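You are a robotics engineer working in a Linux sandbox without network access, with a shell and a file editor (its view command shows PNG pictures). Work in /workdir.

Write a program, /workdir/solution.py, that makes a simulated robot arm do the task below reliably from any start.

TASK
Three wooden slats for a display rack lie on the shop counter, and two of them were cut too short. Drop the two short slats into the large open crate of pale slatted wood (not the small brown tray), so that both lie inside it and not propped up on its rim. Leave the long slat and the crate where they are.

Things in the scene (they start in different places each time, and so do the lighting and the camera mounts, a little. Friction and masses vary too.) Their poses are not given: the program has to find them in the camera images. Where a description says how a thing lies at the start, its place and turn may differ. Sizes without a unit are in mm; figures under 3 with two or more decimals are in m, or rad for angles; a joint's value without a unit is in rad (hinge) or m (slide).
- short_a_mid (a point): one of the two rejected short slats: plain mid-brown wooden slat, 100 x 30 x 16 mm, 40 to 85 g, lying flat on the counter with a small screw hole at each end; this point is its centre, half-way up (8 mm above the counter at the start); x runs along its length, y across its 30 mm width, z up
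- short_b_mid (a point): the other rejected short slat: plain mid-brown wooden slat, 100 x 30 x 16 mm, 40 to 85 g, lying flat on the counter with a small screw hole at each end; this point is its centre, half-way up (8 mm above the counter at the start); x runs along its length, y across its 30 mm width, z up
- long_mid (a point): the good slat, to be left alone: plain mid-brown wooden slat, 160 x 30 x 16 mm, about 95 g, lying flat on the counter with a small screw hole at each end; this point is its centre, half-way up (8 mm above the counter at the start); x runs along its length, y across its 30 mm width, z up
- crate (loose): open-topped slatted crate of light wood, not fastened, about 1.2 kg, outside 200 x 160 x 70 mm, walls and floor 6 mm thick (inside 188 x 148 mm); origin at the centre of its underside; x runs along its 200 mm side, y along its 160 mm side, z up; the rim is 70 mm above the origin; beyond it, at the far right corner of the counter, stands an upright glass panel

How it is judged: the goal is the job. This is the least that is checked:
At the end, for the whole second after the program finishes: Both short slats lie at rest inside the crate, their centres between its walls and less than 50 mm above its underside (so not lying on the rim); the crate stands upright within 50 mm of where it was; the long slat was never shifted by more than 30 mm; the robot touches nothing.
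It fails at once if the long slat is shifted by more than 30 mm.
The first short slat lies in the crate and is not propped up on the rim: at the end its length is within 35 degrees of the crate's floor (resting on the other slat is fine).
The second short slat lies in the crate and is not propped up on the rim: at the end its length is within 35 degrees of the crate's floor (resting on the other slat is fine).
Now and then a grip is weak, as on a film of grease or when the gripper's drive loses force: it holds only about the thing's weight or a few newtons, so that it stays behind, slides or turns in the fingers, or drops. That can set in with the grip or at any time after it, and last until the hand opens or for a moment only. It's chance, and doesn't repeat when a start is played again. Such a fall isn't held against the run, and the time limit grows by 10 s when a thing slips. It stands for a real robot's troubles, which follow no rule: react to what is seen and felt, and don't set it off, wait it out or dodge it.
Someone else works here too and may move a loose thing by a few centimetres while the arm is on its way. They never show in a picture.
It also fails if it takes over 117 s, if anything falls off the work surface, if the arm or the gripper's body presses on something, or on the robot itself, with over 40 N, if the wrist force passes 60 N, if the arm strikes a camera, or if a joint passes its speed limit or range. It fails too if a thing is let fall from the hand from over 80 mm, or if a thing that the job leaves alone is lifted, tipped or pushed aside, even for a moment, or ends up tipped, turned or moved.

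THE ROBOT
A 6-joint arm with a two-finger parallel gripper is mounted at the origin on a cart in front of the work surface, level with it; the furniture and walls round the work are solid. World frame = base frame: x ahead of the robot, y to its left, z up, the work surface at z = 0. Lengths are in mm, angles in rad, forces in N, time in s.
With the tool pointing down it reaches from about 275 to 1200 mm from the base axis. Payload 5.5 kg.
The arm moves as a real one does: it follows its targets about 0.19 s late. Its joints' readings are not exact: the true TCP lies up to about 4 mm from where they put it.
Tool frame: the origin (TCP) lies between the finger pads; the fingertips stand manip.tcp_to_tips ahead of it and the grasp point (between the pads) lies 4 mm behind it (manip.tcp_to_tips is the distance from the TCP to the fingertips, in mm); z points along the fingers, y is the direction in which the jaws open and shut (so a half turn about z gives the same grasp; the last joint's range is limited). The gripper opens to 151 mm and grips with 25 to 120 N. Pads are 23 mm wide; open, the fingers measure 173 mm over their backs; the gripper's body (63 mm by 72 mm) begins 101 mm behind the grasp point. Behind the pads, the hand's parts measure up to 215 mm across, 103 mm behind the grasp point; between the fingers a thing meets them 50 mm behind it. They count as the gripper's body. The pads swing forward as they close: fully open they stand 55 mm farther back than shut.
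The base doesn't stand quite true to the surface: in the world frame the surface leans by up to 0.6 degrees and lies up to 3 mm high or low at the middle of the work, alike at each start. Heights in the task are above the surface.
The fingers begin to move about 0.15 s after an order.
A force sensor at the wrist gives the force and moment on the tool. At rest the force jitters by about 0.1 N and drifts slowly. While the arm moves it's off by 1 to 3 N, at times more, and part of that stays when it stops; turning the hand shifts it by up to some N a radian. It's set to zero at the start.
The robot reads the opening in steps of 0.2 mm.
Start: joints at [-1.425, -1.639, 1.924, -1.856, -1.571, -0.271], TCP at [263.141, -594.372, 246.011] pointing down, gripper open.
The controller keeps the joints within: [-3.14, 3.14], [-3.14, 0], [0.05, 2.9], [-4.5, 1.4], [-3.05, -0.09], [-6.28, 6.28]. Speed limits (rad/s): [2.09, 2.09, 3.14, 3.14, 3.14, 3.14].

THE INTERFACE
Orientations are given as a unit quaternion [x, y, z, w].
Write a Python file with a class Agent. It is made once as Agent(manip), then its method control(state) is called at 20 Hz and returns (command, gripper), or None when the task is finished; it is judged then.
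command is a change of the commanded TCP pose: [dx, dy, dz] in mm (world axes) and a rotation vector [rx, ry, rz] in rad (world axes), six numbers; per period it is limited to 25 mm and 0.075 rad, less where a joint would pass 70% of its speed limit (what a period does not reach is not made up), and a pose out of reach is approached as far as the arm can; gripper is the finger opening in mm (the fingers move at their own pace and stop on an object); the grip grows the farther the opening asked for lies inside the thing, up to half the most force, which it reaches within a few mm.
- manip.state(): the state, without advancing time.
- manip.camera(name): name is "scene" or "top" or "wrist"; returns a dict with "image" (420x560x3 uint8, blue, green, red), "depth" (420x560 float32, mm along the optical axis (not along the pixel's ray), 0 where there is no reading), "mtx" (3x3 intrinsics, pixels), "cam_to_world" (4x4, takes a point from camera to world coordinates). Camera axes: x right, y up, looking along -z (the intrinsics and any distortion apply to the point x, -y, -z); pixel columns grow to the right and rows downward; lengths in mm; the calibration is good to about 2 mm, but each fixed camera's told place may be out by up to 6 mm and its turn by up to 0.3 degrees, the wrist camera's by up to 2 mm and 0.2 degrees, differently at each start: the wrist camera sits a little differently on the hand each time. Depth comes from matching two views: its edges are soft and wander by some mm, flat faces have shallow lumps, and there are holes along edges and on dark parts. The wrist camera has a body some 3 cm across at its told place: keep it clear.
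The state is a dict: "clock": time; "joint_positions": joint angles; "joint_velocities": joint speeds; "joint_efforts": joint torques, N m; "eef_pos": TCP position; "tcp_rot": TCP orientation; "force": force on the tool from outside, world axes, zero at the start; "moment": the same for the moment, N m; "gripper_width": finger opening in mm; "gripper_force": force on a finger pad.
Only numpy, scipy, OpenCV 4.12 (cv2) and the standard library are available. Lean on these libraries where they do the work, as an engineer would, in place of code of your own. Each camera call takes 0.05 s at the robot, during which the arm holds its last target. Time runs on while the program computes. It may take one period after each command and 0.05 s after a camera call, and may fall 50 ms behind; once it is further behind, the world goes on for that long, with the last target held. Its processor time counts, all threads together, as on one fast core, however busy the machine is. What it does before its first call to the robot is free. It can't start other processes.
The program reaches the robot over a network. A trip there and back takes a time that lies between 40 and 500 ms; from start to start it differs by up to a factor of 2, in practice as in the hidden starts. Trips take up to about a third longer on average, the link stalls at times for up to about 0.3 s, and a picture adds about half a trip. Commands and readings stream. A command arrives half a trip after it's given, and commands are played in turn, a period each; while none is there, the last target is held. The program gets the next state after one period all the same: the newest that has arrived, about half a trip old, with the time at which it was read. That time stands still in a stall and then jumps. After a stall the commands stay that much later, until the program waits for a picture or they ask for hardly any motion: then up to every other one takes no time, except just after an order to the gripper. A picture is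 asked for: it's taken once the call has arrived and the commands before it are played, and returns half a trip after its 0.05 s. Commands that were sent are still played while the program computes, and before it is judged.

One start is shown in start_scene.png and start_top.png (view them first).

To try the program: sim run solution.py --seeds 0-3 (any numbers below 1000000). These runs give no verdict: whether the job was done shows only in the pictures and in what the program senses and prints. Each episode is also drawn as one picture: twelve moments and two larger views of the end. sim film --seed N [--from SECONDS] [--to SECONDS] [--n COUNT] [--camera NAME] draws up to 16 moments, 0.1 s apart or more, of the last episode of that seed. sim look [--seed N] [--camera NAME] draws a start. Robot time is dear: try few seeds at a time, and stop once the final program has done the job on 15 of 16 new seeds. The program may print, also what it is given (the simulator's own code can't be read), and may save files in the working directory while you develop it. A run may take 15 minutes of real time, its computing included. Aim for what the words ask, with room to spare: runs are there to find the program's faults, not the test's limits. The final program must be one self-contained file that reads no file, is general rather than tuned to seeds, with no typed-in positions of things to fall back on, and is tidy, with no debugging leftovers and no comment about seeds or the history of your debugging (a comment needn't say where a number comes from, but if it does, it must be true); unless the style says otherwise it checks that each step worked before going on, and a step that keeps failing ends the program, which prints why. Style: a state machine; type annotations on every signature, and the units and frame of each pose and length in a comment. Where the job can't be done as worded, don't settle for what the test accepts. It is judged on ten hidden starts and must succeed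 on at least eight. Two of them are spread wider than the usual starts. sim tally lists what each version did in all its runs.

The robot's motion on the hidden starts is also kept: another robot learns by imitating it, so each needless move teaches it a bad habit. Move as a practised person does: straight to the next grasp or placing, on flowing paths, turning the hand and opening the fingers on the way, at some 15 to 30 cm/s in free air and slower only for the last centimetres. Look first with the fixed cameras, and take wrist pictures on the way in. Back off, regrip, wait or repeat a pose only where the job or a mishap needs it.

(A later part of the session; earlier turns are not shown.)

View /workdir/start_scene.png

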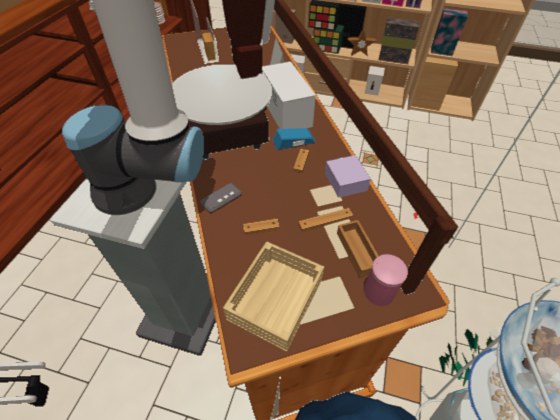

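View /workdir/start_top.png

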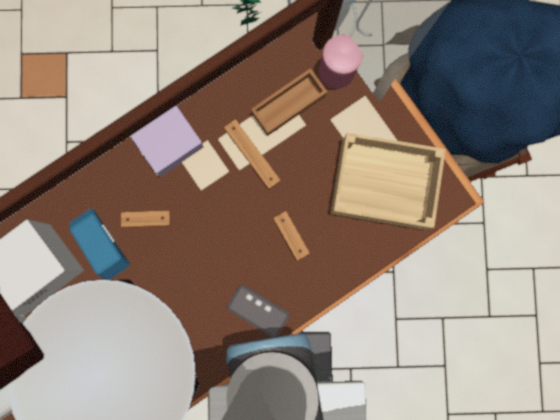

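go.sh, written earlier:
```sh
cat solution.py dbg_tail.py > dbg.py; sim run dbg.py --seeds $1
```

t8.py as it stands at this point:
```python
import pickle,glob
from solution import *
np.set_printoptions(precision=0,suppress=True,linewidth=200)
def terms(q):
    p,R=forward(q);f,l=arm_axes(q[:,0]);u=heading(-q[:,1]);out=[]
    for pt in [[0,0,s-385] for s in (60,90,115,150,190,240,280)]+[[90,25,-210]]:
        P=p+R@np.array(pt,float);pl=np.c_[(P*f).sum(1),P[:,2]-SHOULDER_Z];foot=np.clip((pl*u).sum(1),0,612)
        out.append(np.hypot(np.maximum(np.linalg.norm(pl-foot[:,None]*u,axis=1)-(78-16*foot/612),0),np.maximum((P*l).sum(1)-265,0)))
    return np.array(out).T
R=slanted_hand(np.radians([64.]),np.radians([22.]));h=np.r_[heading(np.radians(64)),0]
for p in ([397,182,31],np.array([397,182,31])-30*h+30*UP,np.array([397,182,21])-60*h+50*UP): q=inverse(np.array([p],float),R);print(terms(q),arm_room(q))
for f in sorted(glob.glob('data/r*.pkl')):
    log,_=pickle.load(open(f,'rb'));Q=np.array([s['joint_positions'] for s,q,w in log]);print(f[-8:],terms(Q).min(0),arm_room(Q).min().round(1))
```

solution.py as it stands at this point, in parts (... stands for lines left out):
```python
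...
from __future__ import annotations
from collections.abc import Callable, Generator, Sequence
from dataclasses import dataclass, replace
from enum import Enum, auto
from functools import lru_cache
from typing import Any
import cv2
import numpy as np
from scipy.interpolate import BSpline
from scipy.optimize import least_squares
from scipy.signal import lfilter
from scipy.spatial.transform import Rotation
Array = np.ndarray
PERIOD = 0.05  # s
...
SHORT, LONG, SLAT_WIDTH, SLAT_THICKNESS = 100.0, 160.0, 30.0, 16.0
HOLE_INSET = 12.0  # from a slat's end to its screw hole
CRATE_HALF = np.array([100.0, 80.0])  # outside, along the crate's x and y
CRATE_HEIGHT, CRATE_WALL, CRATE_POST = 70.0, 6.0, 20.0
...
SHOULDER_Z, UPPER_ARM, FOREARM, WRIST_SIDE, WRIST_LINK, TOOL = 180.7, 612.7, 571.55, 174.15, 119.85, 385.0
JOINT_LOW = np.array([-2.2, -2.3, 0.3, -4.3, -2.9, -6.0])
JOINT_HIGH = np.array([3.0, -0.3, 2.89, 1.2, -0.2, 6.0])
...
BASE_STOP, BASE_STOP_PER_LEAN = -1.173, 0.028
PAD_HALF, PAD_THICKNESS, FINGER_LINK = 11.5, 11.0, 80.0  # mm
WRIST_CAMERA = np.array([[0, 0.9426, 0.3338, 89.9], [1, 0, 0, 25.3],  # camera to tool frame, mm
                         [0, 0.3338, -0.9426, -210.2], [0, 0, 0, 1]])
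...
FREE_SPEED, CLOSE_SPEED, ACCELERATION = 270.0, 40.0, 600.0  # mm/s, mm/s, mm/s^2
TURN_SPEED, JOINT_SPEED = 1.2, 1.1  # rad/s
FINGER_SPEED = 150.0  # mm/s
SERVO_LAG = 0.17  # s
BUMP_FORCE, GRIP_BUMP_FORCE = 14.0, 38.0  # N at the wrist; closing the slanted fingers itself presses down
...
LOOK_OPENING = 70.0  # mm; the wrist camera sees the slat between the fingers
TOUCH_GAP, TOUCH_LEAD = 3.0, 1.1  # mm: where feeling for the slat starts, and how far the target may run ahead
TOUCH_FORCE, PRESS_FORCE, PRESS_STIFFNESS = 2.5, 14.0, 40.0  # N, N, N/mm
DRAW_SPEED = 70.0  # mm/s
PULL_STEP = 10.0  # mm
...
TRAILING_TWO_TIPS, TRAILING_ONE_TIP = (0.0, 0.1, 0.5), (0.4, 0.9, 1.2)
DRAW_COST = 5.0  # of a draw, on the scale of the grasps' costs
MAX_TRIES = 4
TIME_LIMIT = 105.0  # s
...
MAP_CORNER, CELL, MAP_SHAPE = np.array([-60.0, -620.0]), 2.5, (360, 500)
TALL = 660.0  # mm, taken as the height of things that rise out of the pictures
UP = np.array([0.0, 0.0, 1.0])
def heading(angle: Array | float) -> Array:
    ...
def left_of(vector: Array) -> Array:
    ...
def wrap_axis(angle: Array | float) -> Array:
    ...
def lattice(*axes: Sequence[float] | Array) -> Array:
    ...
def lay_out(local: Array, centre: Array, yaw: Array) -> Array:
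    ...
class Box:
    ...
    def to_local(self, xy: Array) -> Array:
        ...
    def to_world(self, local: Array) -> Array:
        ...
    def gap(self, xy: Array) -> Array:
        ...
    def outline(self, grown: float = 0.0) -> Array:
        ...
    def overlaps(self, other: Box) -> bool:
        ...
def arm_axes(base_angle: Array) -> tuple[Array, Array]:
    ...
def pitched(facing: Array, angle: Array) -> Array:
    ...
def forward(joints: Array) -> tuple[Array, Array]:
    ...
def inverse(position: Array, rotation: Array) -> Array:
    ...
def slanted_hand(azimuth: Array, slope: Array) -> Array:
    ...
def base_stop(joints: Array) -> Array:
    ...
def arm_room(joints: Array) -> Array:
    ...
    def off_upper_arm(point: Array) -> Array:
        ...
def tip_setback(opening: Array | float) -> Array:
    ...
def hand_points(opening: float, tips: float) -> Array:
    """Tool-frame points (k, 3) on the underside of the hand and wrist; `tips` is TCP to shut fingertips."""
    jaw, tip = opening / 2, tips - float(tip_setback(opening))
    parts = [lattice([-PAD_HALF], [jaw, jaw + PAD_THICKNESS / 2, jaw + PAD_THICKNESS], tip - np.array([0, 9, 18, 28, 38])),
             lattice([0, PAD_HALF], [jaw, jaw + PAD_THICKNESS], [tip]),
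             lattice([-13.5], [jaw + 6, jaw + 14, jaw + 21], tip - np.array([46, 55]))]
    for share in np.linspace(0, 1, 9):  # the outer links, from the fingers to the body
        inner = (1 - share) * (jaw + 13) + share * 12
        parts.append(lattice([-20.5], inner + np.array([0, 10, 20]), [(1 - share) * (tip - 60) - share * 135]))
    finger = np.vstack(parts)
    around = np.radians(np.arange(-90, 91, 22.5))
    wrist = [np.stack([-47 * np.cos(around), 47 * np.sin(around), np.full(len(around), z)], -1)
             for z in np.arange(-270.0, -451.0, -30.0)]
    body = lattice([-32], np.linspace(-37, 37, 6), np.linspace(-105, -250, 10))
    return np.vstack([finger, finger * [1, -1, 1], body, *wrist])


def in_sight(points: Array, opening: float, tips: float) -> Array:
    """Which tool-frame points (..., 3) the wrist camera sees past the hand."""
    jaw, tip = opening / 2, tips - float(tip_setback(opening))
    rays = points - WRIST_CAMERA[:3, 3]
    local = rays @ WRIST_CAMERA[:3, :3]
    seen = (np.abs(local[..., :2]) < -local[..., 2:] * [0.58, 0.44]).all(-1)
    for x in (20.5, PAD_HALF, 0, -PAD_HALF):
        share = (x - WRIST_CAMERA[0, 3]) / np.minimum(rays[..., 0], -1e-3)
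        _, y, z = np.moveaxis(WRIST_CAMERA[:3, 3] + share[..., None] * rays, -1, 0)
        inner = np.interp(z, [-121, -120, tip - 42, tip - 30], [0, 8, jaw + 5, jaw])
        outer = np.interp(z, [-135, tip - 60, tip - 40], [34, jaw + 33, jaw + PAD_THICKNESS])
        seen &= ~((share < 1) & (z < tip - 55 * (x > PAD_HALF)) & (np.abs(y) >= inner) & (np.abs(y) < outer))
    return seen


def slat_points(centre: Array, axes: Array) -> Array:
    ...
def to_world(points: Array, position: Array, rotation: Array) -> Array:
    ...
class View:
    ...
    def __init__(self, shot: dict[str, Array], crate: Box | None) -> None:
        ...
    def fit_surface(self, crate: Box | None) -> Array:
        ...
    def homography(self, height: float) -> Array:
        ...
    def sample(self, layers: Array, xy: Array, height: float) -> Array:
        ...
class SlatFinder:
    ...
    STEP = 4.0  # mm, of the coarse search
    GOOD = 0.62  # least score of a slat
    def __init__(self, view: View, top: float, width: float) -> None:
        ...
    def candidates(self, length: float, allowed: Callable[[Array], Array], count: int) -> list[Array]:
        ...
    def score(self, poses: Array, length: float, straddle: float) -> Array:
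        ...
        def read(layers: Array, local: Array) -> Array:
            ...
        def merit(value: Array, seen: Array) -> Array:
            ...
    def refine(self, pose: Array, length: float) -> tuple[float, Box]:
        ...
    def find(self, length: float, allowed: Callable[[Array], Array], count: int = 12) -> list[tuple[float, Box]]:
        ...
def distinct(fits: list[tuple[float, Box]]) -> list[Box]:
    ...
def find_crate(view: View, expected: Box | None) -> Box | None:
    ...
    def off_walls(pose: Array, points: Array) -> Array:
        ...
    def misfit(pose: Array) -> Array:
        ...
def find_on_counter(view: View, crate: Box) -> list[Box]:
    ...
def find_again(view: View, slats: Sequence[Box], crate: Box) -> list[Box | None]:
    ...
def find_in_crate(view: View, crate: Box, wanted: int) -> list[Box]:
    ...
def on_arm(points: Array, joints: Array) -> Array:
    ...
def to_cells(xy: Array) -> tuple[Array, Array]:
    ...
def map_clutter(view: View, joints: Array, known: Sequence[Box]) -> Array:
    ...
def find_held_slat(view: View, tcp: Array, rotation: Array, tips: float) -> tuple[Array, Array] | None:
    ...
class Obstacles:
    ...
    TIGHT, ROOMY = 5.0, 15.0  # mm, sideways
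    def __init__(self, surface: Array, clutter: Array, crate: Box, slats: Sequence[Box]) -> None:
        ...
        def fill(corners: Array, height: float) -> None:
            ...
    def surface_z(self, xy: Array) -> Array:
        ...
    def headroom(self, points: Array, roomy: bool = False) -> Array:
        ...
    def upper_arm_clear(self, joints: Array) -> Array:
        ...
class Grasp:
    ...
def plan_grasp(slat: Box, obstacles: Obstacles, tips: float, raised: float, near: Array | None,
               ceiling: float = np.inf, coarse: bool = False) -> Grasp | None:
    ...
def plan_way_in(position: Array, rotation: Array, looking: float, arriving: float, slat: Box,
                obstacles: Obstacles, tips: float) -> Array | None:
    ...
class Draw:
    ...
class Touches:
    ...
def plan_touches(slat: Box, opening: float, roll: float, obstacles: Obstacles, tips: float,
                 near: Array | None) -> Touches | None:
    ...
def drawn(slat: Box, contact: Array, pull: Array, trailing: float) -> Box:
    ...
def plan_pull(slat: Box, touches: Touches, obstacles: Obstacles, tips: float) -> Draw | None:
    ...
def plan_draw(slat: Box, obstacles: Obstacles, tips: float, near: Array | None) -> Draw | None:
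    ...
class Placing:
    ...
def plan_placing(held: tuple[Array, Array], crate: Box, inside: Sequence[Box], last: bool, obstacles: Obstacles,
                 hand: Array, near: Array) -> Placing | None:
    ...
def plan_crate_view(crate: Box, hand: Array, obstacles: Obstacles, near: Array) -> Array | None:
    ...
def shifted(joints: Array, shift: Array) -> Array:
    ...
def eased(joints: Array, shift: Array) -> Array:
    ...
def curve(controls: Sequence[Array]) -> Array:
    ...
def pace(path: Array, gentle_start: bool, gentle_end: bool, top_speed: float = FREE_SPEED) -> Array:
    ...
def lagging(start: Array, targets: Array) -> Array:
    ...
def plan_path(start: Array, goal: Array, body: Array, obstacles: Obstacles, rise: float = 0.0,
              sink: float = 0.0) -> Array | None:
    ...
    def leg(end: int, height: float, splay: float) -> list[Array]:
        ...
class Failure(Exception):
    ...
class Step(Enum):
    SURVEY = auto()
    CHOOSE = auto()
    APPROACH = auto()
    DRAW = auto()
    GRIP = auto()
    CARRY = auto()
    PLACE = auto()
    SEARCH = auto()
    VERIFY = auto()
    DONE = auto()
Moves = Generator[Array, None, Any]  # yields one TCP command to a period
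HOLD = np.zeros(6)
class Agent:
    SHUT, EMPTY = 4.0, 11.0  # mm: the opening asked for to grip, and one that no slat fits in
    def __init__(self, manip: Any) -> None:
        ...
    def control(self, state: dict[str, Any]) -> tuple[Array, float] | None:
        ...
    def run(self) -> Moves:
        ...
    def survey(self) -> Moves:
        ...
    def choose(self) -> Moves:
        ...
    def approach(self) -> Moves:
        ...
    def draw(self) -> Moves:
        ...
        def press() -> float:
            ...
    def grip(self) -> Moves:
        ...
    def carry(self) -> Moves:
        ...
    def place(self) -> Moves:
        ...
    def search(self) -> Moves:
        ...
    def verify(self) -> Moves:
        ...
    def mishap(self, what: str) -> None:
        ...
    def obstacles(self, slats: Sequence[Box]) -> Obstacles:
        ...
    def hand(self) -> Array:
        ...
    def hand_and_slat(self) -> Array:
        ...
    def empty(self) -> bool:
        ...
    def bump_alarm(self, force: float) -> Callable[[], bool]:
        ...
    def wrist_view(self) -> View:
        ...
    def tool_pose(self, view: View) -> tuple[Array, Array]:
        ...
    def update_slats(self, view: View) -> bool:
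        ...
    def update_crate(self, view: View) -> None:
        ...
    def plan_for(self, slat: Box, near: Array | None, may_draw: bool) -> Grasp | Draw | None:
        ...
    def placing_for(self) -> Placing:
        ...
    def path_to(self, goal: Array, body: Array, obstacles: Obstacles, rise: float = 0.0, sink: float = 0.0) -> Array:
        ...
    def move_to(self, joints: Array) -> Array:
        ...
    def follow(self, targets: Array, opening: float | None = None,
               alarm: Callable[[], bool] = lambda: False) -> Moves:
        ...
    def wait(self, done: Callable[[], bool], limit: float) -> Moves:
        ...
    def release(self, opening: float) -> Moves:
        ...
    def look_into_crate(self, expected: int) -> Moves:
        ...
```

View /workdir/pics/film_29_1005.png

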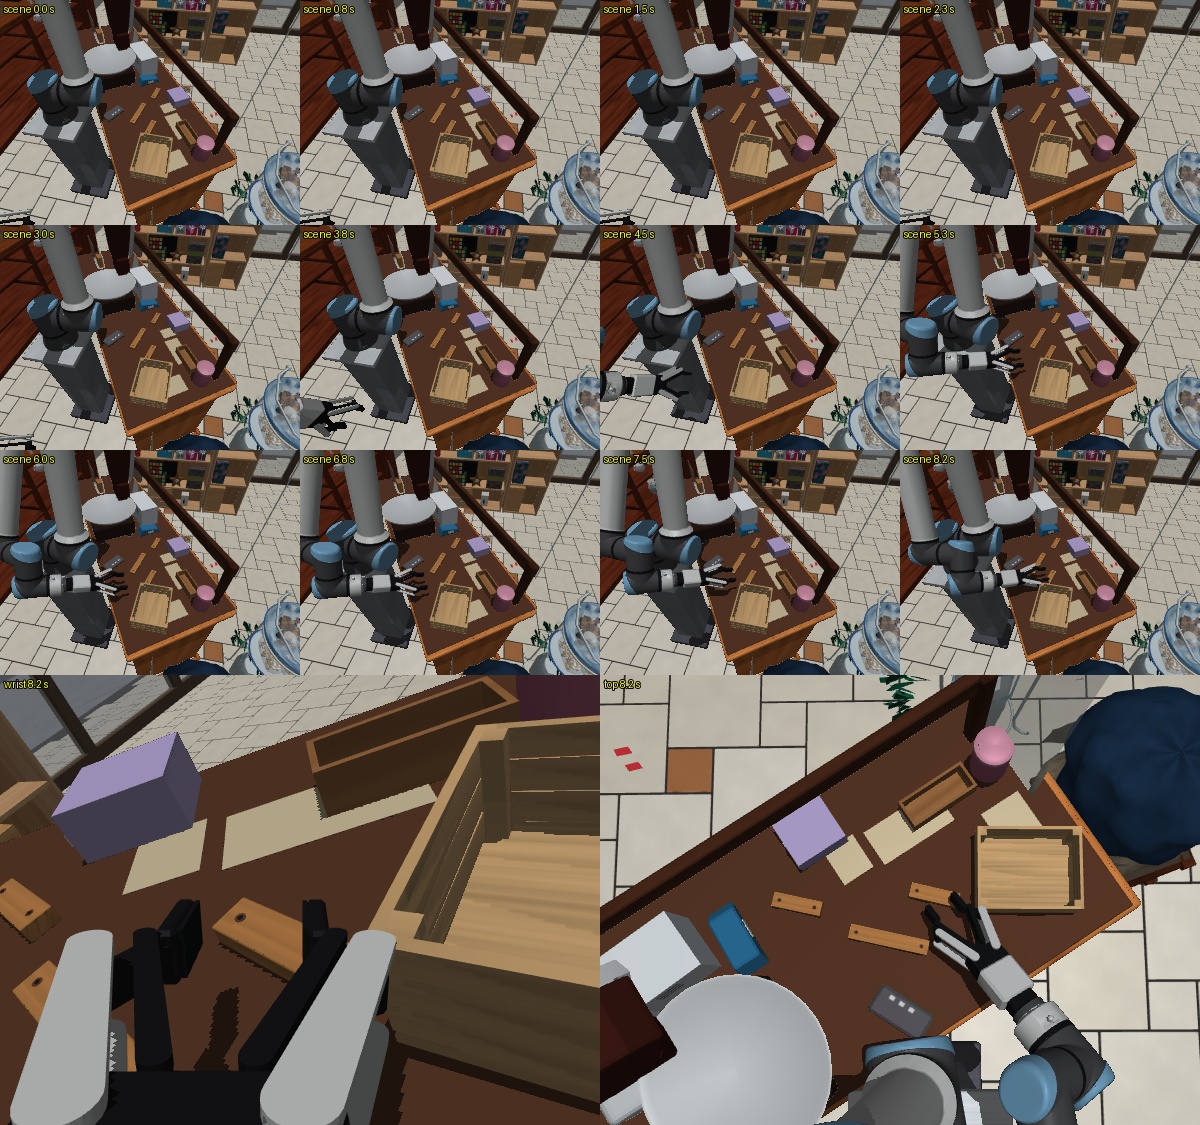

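```bash
cd /workdir && cat t2.py; cat dbg_tail.py; ls data | tail -20; python3 - <<'E'
import solution as S, numpy as np, pickle,glob
from scipy.spatial.transform import Rotation as R
rot=S.slanted_hand(np.radians([36.]),np.radians([21.]))@R.from_euler('z',.35).as_matrix()
crate=S.Box(np.array([577.,-195]),1.56,200,160,70)
import re
tips=float(re.search(r'tips\s*=\s*([\d.]+)',open('t2.py').read(),re.I).group(1)) if re.search(r'tips\s*=\s*([\d.]+)',open('t2.py').read(),re.I) else 10
print(tips)
for op in (50,70):
  tip=tips-S.tip_setback(op)
  for x in (-20.5,20.5):
    for dz in (50,60,70,80):
      p=S.to_world(np.array([[x,op/2+33-(max(dz-60,0))*.3,tip-dz]]),np.array([[507.,-25,50]]),rot)[0,0]
      print(op,x,dz,p.round(0),crate.gap(p[:2]).round(1))
E
```

```text
# offline: the whole plan chain on the layouts from the still pictures
import pickle,time,glob,sys,collections
from solution import *
import solution as S
d=pickle.load(open('data/g1.pkl','rb'));q0=d['state']['joint_positions']
top=View(d['top'],None);c0=find_crate(top,None);sl=find_on_counter(top,c0)[:3]
t=time.process_time();cl=np.maximum(map_clutter(top,q0,[c0]+sl),map_clutter(View(d['scene'],c0),q0,[c0]+sl));print(time.process_time()-t)
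h=cv2.applyColorMap(np.clip(np.sqrt(cl/600)*255,0,255).astype('uint8'),cv2.COLORMAP_TURBO)[::-1,::-1];cv2.imwrite('m.png',cv2.resize(h,None,fx=2,fy=2))
crates=[find_crate(View(pickle.load(open(f,'rb'))['top'],None),None) for f in sorted(glob.glob('data/g?.pkl'))]
res=pickle.load(open('data/dist.pkl','rb'));T=collections.defaultdict(list);out=collections.Counter()
OUT={}
np.set_printoptions(precision=2,suppress=True,linewidth=200)
def why(a,b,op,o):
    P=curve([a,shifted(a,25*UP),b])[::8];h=hand_points(op,14);H=o.headroom(to_world(h,*forward(P)))
    print('   ',a[:2],b[:2],arm_room(P).round(),H.min(1).round(),o.upper_arm_clear(P)*1)
def tm(n,f,*a,**k):
    t=time.process_time();r=f(*a,**k);T[n].append(time.process_time()-t);return r
for seed,(sh,lg,cr) in res.items():
    W=[Box(s[:2],s[2],100,30,16) for s in sh];L=Box(lg[:2],lg[2],160,30,16)
    C=Box(cr[:2],cr[2],200,160,70)
    ins=[];q=q0;msg=[];r='both';op=60
    ob=lambda x:Obstacles(np.zeros(3),cl,C,[L]+ins+x)
    while W:
        P=[(tm('grasp',plan_grasp,s,ob([o for o in W if o is not s]),14,0,None),s) for s in W];P=sorted([p for p in P if p[0]],key=lambda p:p[0].cost)
        if not P or P[0][0].cost>6:
            D=[(tm('draw',plan_draw,s,ob([o for o in W if o is not s]),14,None),s) for s in W];D=sorted([p for p in D if p[0]],key=lambda p:p[0].cost)
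            if D and len(msg)<9:
                g,s=D[0];p,R=forward(g.way_in[-1]);msg.append('draw w%d e%d %s'%(g.opening,np.degrees(np.arcsin(-R[0,2,2])),g.pull[:2].round()))
                if tm('p1',plan_path,q,g.way_in[0],hand_points(op,14),ob(W)) is None: r='d1';why(q,g.way_in[0],op,ob(W));break
                if tm('p2',plan_path,g.way_in[0],g.way_in[-1],hand_points(g.opening,14),ob(W),sink=20) is None: msg.append('via')
                W=[g.landing if o is s else o for o in W];q=shifted(g.way_in[-1],g.pull-4*UP);op=g.opening;continue
        if not P: r='unreach%d'%len(W);break
        g,s=P[0];p,R=forward(g.way_in[-1]);t=R[0,:,2];az=np.arctan2(t[1],t[0])
        msg.append('e%d m%d hold%d c%.1f'%(np.degrees(np.arcsin(-t[2])),np.degrees(wrap_axis(s.yaw-az)),g.held[0][2],g.cost))
        if tm('p1',plan_path,q,g.way_in[0],hand_points(op,14),ob(W)) is None: r='p1';why(q,g.way_in[0],op,ob(W));break
        if tm('p2',plan_path,g.way_in[0],g.way_in[-1],hand_points(g.opening,14),ob(W),sink=20) is None: msg.append('via')
        W=[o for o in W if o is not s]
        pl=tm('place',plan_placing,g.held,C,ins,not W,ob(W),hand_points(46,14),g.way_in[-1])
        if pl is None: r='place';break
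        body=np.vstack([hand_points(30,14),slat_points(*g.held)])
        if tm('p3',plan_path,g.way_in[-1],pl.lookout,body,ob(W),rise=90) is None: r='p3';break
        if tm('p4',plan_path,pl.lookout,pl.joints,body,ob(W),sink=15) is None: r='p4';break
        p,R=forward(pl.joints);msg.append('fall%d'%((p[0]+R[0]@g.held[0])[2]-14));ins.append(pl.landing);q=pl.joints;op=46
    if r=='both':
        v=plan_crate_view(C,hand_points(46,14),ob([]),q)
        if v is None or plan_path(q,v,hand_points(46,14),ob([]),rise=20) is None: r='view'
    out[r]+=1;OUT[seed]=r
    if len(sys.argv)>1 and (r not in('both','unreach1','unreach2') or 'w50' in str(msg) or 'w90' in str(msg) or str(msg).count('draw')>2): print(seed,r,msg)
print(out,{k:(round(np.mean(v),2),round(max(v),2)) for k,v in T.items()})
pickle.dump(OUT,open('data/out.pkl','wb'))

import pickle as _pk, os as _os, time as _t
_Base=Agent
class _M:
    def __init__(s,m): s.m=m; s.tcp_to_tips=m.tcp_to_tips; s.pics=[]
    def state(s): return s.m.state()
    def camera(s,n):
        c=s.m.camera(n); s.pics.append((n,c,s.m.state())); return c
def _wrap(name):
    f=getattr(_Base,name)
    def g(s):
        p,R=forward(s.joints);t=R[0,:,2]
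        print('%.2f'%s.state['clock'],name,p[0].round(0),'az %.0f e %.0f'%(np.degrees(np.arctan2(t[1],t[0])),np.degrees(np.arcsin(-t[2]))),'room %.0f'%arm_room(s.joints[None])[0],'w %.0f'%s.state['gripper_width'],'gf %.0f'%s.state['gripper_force'],[(b.centre.round(0).tolist(),round(np.degrees(b.yaw))) for b in s.waiting],'in',[(b.centre.round(0).tolist(),round(np.degrees(b.yaw)),b.height) for b in s.inside],('held %s %s plan %s'%(s.held[0].round(0),s.held[1][:,0].round(2),s.plan.held[0].round(0)) if name=='place' else ''),('long %s'%np.r_[s.long_slat.centre,np.degrees(s.long_slat.yaw)].round(1) if name in('grip','verify','draw') else ''),('pull %s'%s.plan.pull.round(0) if name=='draw' else ''),('cost %.1f'%s.plan.cost if name in('grip','draw') else ''))
        r=yield from f(s)
        return r
    return g
class Agent(_Base):
    def __init__(s,m): super().__init__(_M(m)); s.log=[]
    def control(s,st):
        r=super().control(st); s.log.append((st,s.joints.copy(),s.opening))
        if r is None:
            n='data/r%d.pkl'%(_t.time_ns()//1000%10**10); _pk.dump((s.log,s.manip.pics),open(n,'wb')); print(n)
        return r
for _n in 'approach draw grip carry place search verify'.split(): setattr(Agent,_n,_wrap(_n))
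g5.pkl
g6.pkl
g7.pkl
out.pkl
probe.pkl
r1144031791.pkl
r1158341772.pkl
r1673544908.pkl
r1704844671.pkl
r2495511363.pkl
r2511582354.pkl
r2681367798.pkl
r2707630284.pkl
r2915938944.pkl
r2917308545.pkl
r2919685347.pkl
r2921140727.pkl
r2955172978.pkl
r3303420418.pkl
r3304893353.pkl
10
50 -20.5 50 [490. -96.  29.] 8.0
50 -20.5 60 [ 482. -101.   33.] 15.5
50 -20.5 70 [ 474. -104.   37.] 24.4
50 -20.5 80 [ 465. -107.   42.] 33.3
50 20.5 50 [509. -99.  65.] -5.0
50 20.5 60 [ 502. -105.   69.] -4.0
50 20.5 70 [ 493. -108.   73.] 4.9
50 20.5 80 [ 484. -111.   78.] 13.8
70 -20.5 50 [ 491. -107.   28.] 6.6
70 -20.5 60 [ 484. -112.   31.] 14.0
70 -20.5 70 [ 475. -115.   36.] 22.9
70 -20.5 80 [ 466. -118.   40.] 31.8
70 20.5 50 [ 511. -110.   64.] -12.9
70 20.5 60 [ 503. -115.   67.] -5.4
70 20.5 70 [ 494. -118.   72.] 3.5
70 20.5 80 [ 485. -121.   76.] 12.3
```

```bash
cd /workdir && python3 - <<'E'
import solution as S, numpy as np, pickle,glob,cv2
ims=[];seen=set()
for f in sorted(glob.glob('data/r*.pkl')):
  log,pics=pickle.load(open(f,'rb'))
  for n,c,st in pics:
    w=round(st['gripper_width']/10)*10
    if n!='wrist' or w in seen: continue
    seen.add(w)
    d=c['depth'];(fx,_,cx),(_,fy,cy)=c['mtx'][:2];r,k=np.indices(d.shape)
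    L=np.stack([(k-cx)/fx*d,(cy-r)/fy*d,-d],-1)@S.WRIST_CAMERA[:3,:3].T+S.WRIST_CAMERA[:3,3]
    m=(d>0)&(L[...,2]<20)&(np.abs(L[...,0])<30)
    im=np.zeros((520,660,3),np.uint8)+60
    P=L[m];col=c['image'][m]
    u=(330+3*P[:,1]).astype(int).clip(0,659);v=(70-3*P[:,2]).astype(int).clip(0,519)
    im[v,u]=cv2.applyColorMap(((P[:,0]+30)*4.2).astype(np.uint8),cv2.COLORMAP_TURBO)[:,0]
    for p in S.hand_points(st['gripper_width'],14.):
      if p[2]>-140: cv2.circle(im,(int(330+3*p[1]),int(70-3*p[2])),2,(255,255,255),-1)
    cv2.putText(im,'%.0f'%st['gripper_width'],(10,30),0,1,(255,255,255));ims.append(im)
print(seen)
ims=(ims+[ims[0]*0]*6)[:6]
cv2.imwrite('m.png',np.vstack([np.hstack(ims[:3]),np.hstack(ims[3:])]))
E
```

View /workdir/m.png

```text
{100, 70, 40, 110, 80, 50, 60, 30}
```

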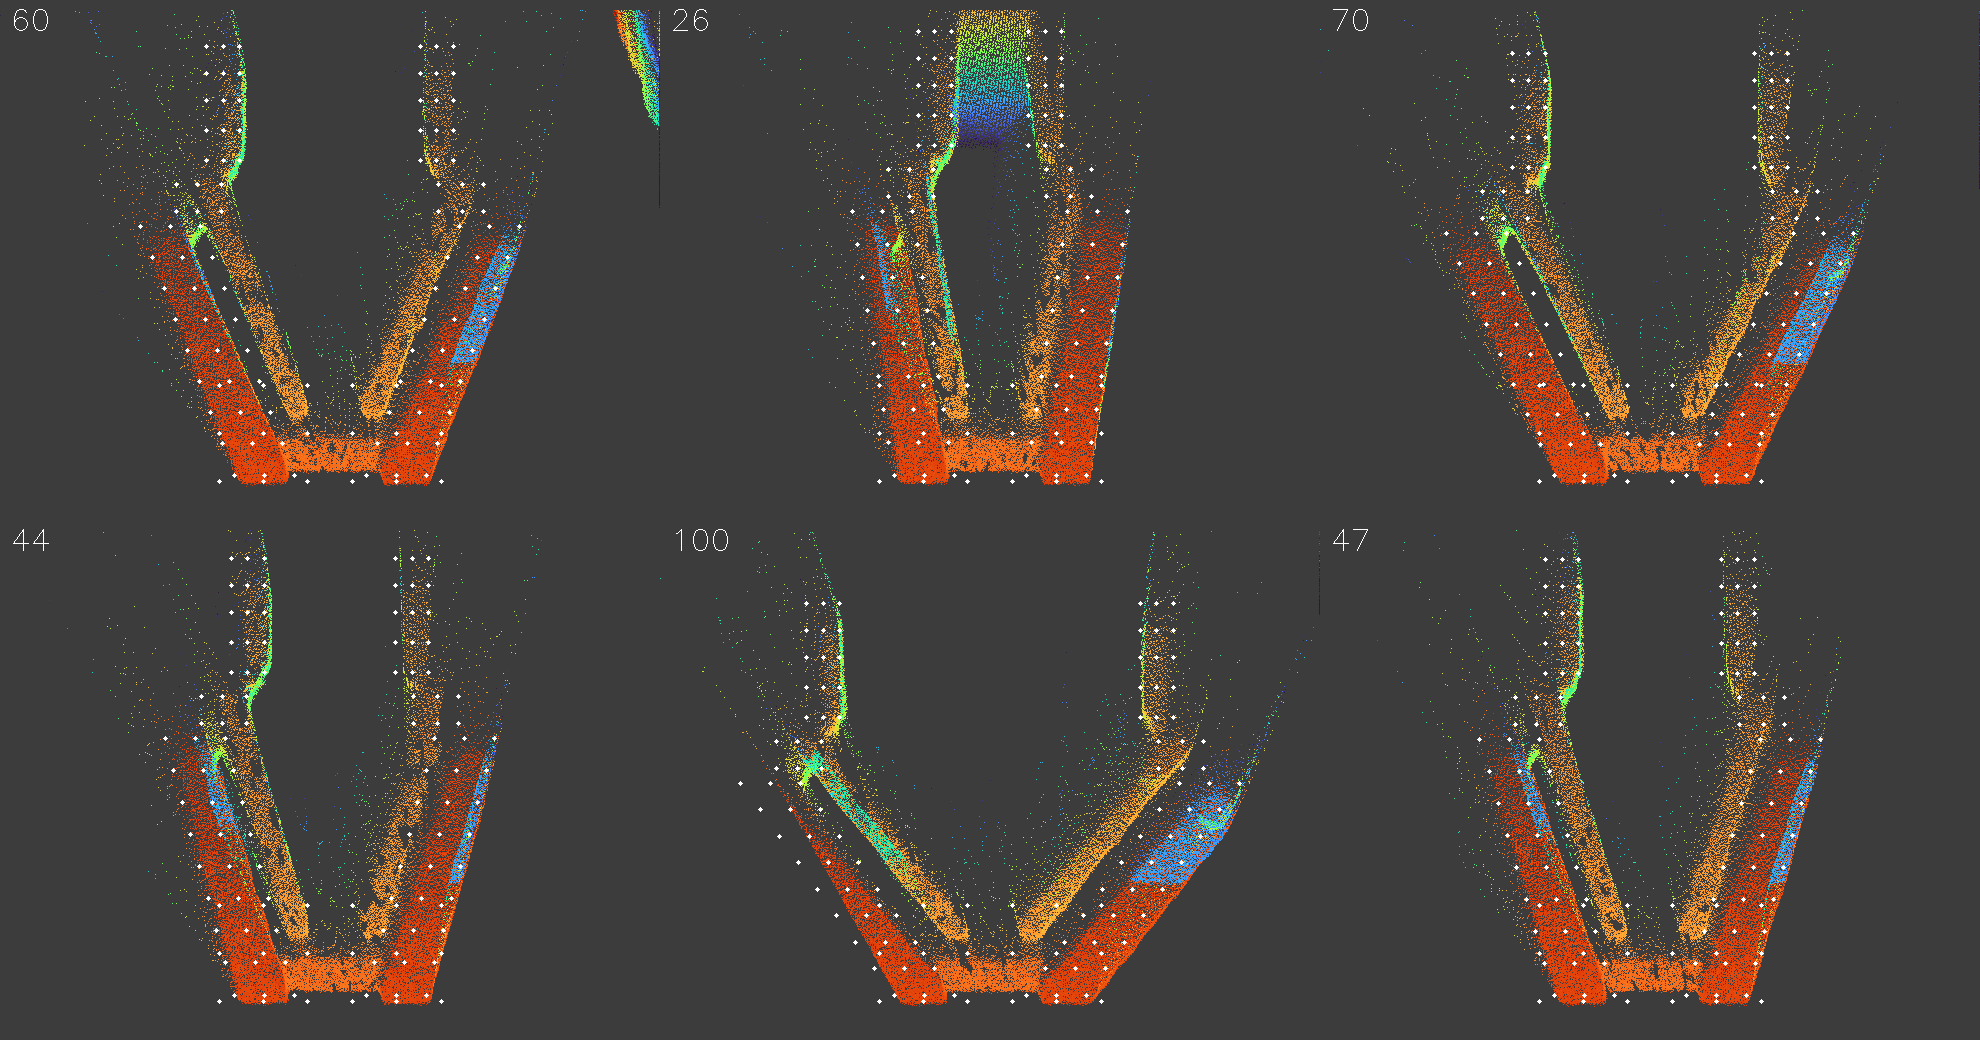

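```bash
cd /workdir && python3 - <<'E'
s=open('solution.py').read()
a=s.index('    """Tool-frame points (k, 3) on the underside');b=s.index('def in_sight')
s=s[:a]+'''    """Tool-frame points (k, 3) on the underside and flanks of hand and wrist; `tips` is TCP to shut fingertips."""
    jaw, tip = opening / 2, tips - float(tip_setback(opening))
    parts = [lattice([-PAD_HALF], jaw + np.array([0, 0.5, 1]) * PAD_THICKNESS, tip - np.array([0, 9, 18, 28, 38])),
             lattice([0, PAD_HALF], [jaw, jaw + PAD_THICKNESS], [tip]),
             lattice([-13.5], [jaw + 6, jaw + 14, jaw + 21], tip - np.array([46, 55])),
             lattice([13.5], [jaw + 21], [tip - 46]), lattice([-20.5, 0, 20.5], [jaw + 28], [tip - 54])]
    for share in np.linspace(0, 1, 9):  # the outer links, from the fingers to the body
        inner, z = (1 - share) * (jaw + 13) + share * 12, (1 - share) * (tip - 60) - share * 135
        parts += [lattice([-20.5], inner + np.array([0, 10, 20]), [z]), lattice([0, 20.5], [inner + 20], [z])]
    parts += [lattice([-32], [7, 22], np.linspace(-105, -250, 10)),  # the body
              lattice([-32, 0, 32], [37], np.linspace(-105, -250, 15))]
    half = np.vstack(parts)
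    around = np.radians(np.arange(-112.5, 113, 22.5))
    wrist = [np.stack([-47 * np.cos(around), 47 * np.sin(around), np.full(len(around), z)], -1)
             for z in np.arange(-270.0, -451.0, -30.0)]
    return np.vstack([half, half * [1, -1, 1], *wrist])


'''+s[b:]
open('solution.py','w').write(s)
E
export OMP_NUM_THREADS=1 OPENBLAS_NUM_THREADS=1; python3 -c "
import solution as S;print(len(S.hand_points(50,14.)))"; time python3 t2.py v
```

```text
355
0.06123845299999997
70 both ['e29 m-13 hold16 c1.3', 'fall29', 'draw w90 e15 [-69.  12.]', 'e29 m2 hold14 c2.7', 'fall29']
81 both ['draw w0 e24 [-10. -28.]', 'e29 m11 hold33 c3.1', 'fall27', 'draw w0 e13 [-20.   3.]', 'draw w0 e15 [-30.  -5.]', 'draw w0 e17 [-30.  -5.]', 'draw w0 e18 [-25.  43.]', 'e19 m-11 hold43 c3.9', 'fall45']
85 both ['draw w0 e26 [-77. -92.]', 'e33 m19 hold6 c2.5', 'fall47', 'draw w0 e5 [-52. -30.]', 'draw w0 e18 [-61. -35.]', 'e30 m23 hold35 c1.9', 'fall36']
95 place ['e20 m13 hold42 c2.4']
100 both ['draw w0 e13 [-89. -16.]', 'e32 m10 hold15 c1.1', 'fall34', 'draw w0 e12 [-39.  -7.]', 'draw w0 e18 [-26. -15.]', 'e25 m4 hold34 c2.9', 'fall37']
105 both ['e27 m2 hold25 c1.4', 'fall29', 'draw w50 e33 [-69. -12.]', 'e18 m4 hold36 c3.4', 'fall31']
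123 both ['e35 m-5 hold3 c0.8', 'fall34', 'draw w90 e30 [-30.  -5.]', 'draw w50 e39 [-39.   7.]', 'draw w0 e39 [-25.  43.]', 'e33 m-28 hold18 c1.7', 'fall33']
127 both ['e26 m37 hold37 c4.0', 'fall29', 'draw w50 e13 [-69. -12.]', 'e22 m9 hold16 c2.8', 'fall42']
138 both ['draw w0 e16 [-43. -25.]', 'e25 m15 hold41 c3.6', 'fall27', 'draw w0 e12 [-41.  29.]', 'draw w0 e16 [-41.  29.]', 'draw w0 e14 [-41.  29.]', 'draw w0 e21 [-19. -23.]', 'e24 m15 hold27 c3.0', 'fall27']
157 both ['draw w50 e24 [-49.   9.]', 'e30 m9 hold15 c2.4', 'fall40', 'draw w0 e16 [-39.  -7.]', 'draw w0 e16 [-25.  43.]', 'e15 m-35 hold45 c5.5', 'fall36']
159 both ['draw w0 e18 [-69. -12.]', 'e29 m-15 hold16 c1.8', 'fall29', 'draw w50 e15 [-15.  26.]', 'e29 m24 hold8 c2.8', 'fall35']
Counter({'both': 94, 'unreach1': 39, 'unreach2': 6, 'place': 1}) {'grasp': (np.float64(0.02), 0.14), 'p1': (np.float64(0.03), 0.26), 'p2': (np.float64(0.01), 0.09), 'place': (np.float64(0.03), 0.04), 'p3': (np.float64(0.01), 0.17), 'p4': (np.float64(0.0), 0.01), 'draw': (np.float64(0.22), 0.99)}

real	1m19.845s
user	1m18.931s
sys	0m0.859s
```

```bash
cd /workdir && export OMP_NUM_THREADS=1 OPENBLAS_NUM_THREADS=1; python3 - <<'E'
import pickle,numpy as np
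res=pickle.load(open('data/dist.pkl','rb'));O=pickle.load(open('data/out.pkl','rb'))
print(res[95])
import cv2
im=np.full((900,1100,3),255,np.uint8)
import solution as S
f=lambda p:(int(550-p[1]*1.5),int(1250-p[0]*1.5))
for k,(sh,lg,cr) in res.items():
    for s in sh: cv2.circle(im,f(s),4,(0,160,0) if O[k]=='both' else (0,0,255),-1)
    cv2.circle(im,f(cr),3,(200,100,0) if O[k]=='both' else (255,0,255),-1)
    cv2.circle(im,f(lg),2,(100,100,100),-1)
cv2.imwrite('m.png',im)
E
python3 -m pyflakes solution.py; awk 'length>120' solution.py | wc -l
```

```bash
cd /workdir && bash go.sh 1005
```

```text
(array([[464.87390137, 166.4180603 ,   1.20927807],
       [530.48309326, 264.41098022,   1.78871225]]), array([580.51916504,  62.36055756,   0.85487857]), array([635.83983938, -11.25068623,   1.90629918]))
0
```

```text
seed 1005: ran (3.88 s, 0.83 s of it while the program computed)
  peaks (forces smoothed over 0.04 s; joint_speed as a share of its limit): {'wrist_N': 0.04, 'joint_speed': 0.0}
  printed:
    1.88 verify [ 263. -595.  246.] az -131 e 90 room 60 w 151 gf 0 [([511.0, 255.0], 78), ([527.0, -19.0], 76)] in []  long [439.5  72.1  78. ]  
    Stopped in VERIFY: 0 of 2 slats in the crate; no safe grasp at (511, 255) mm and (527, -19) mm, because the scale keeps the base from turning that way.
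    data/r3554013794.pkl
seed 1005 drawn, picture: /workdir/pics/film_30_1005.png
1 run
```

View /workdir/m.png

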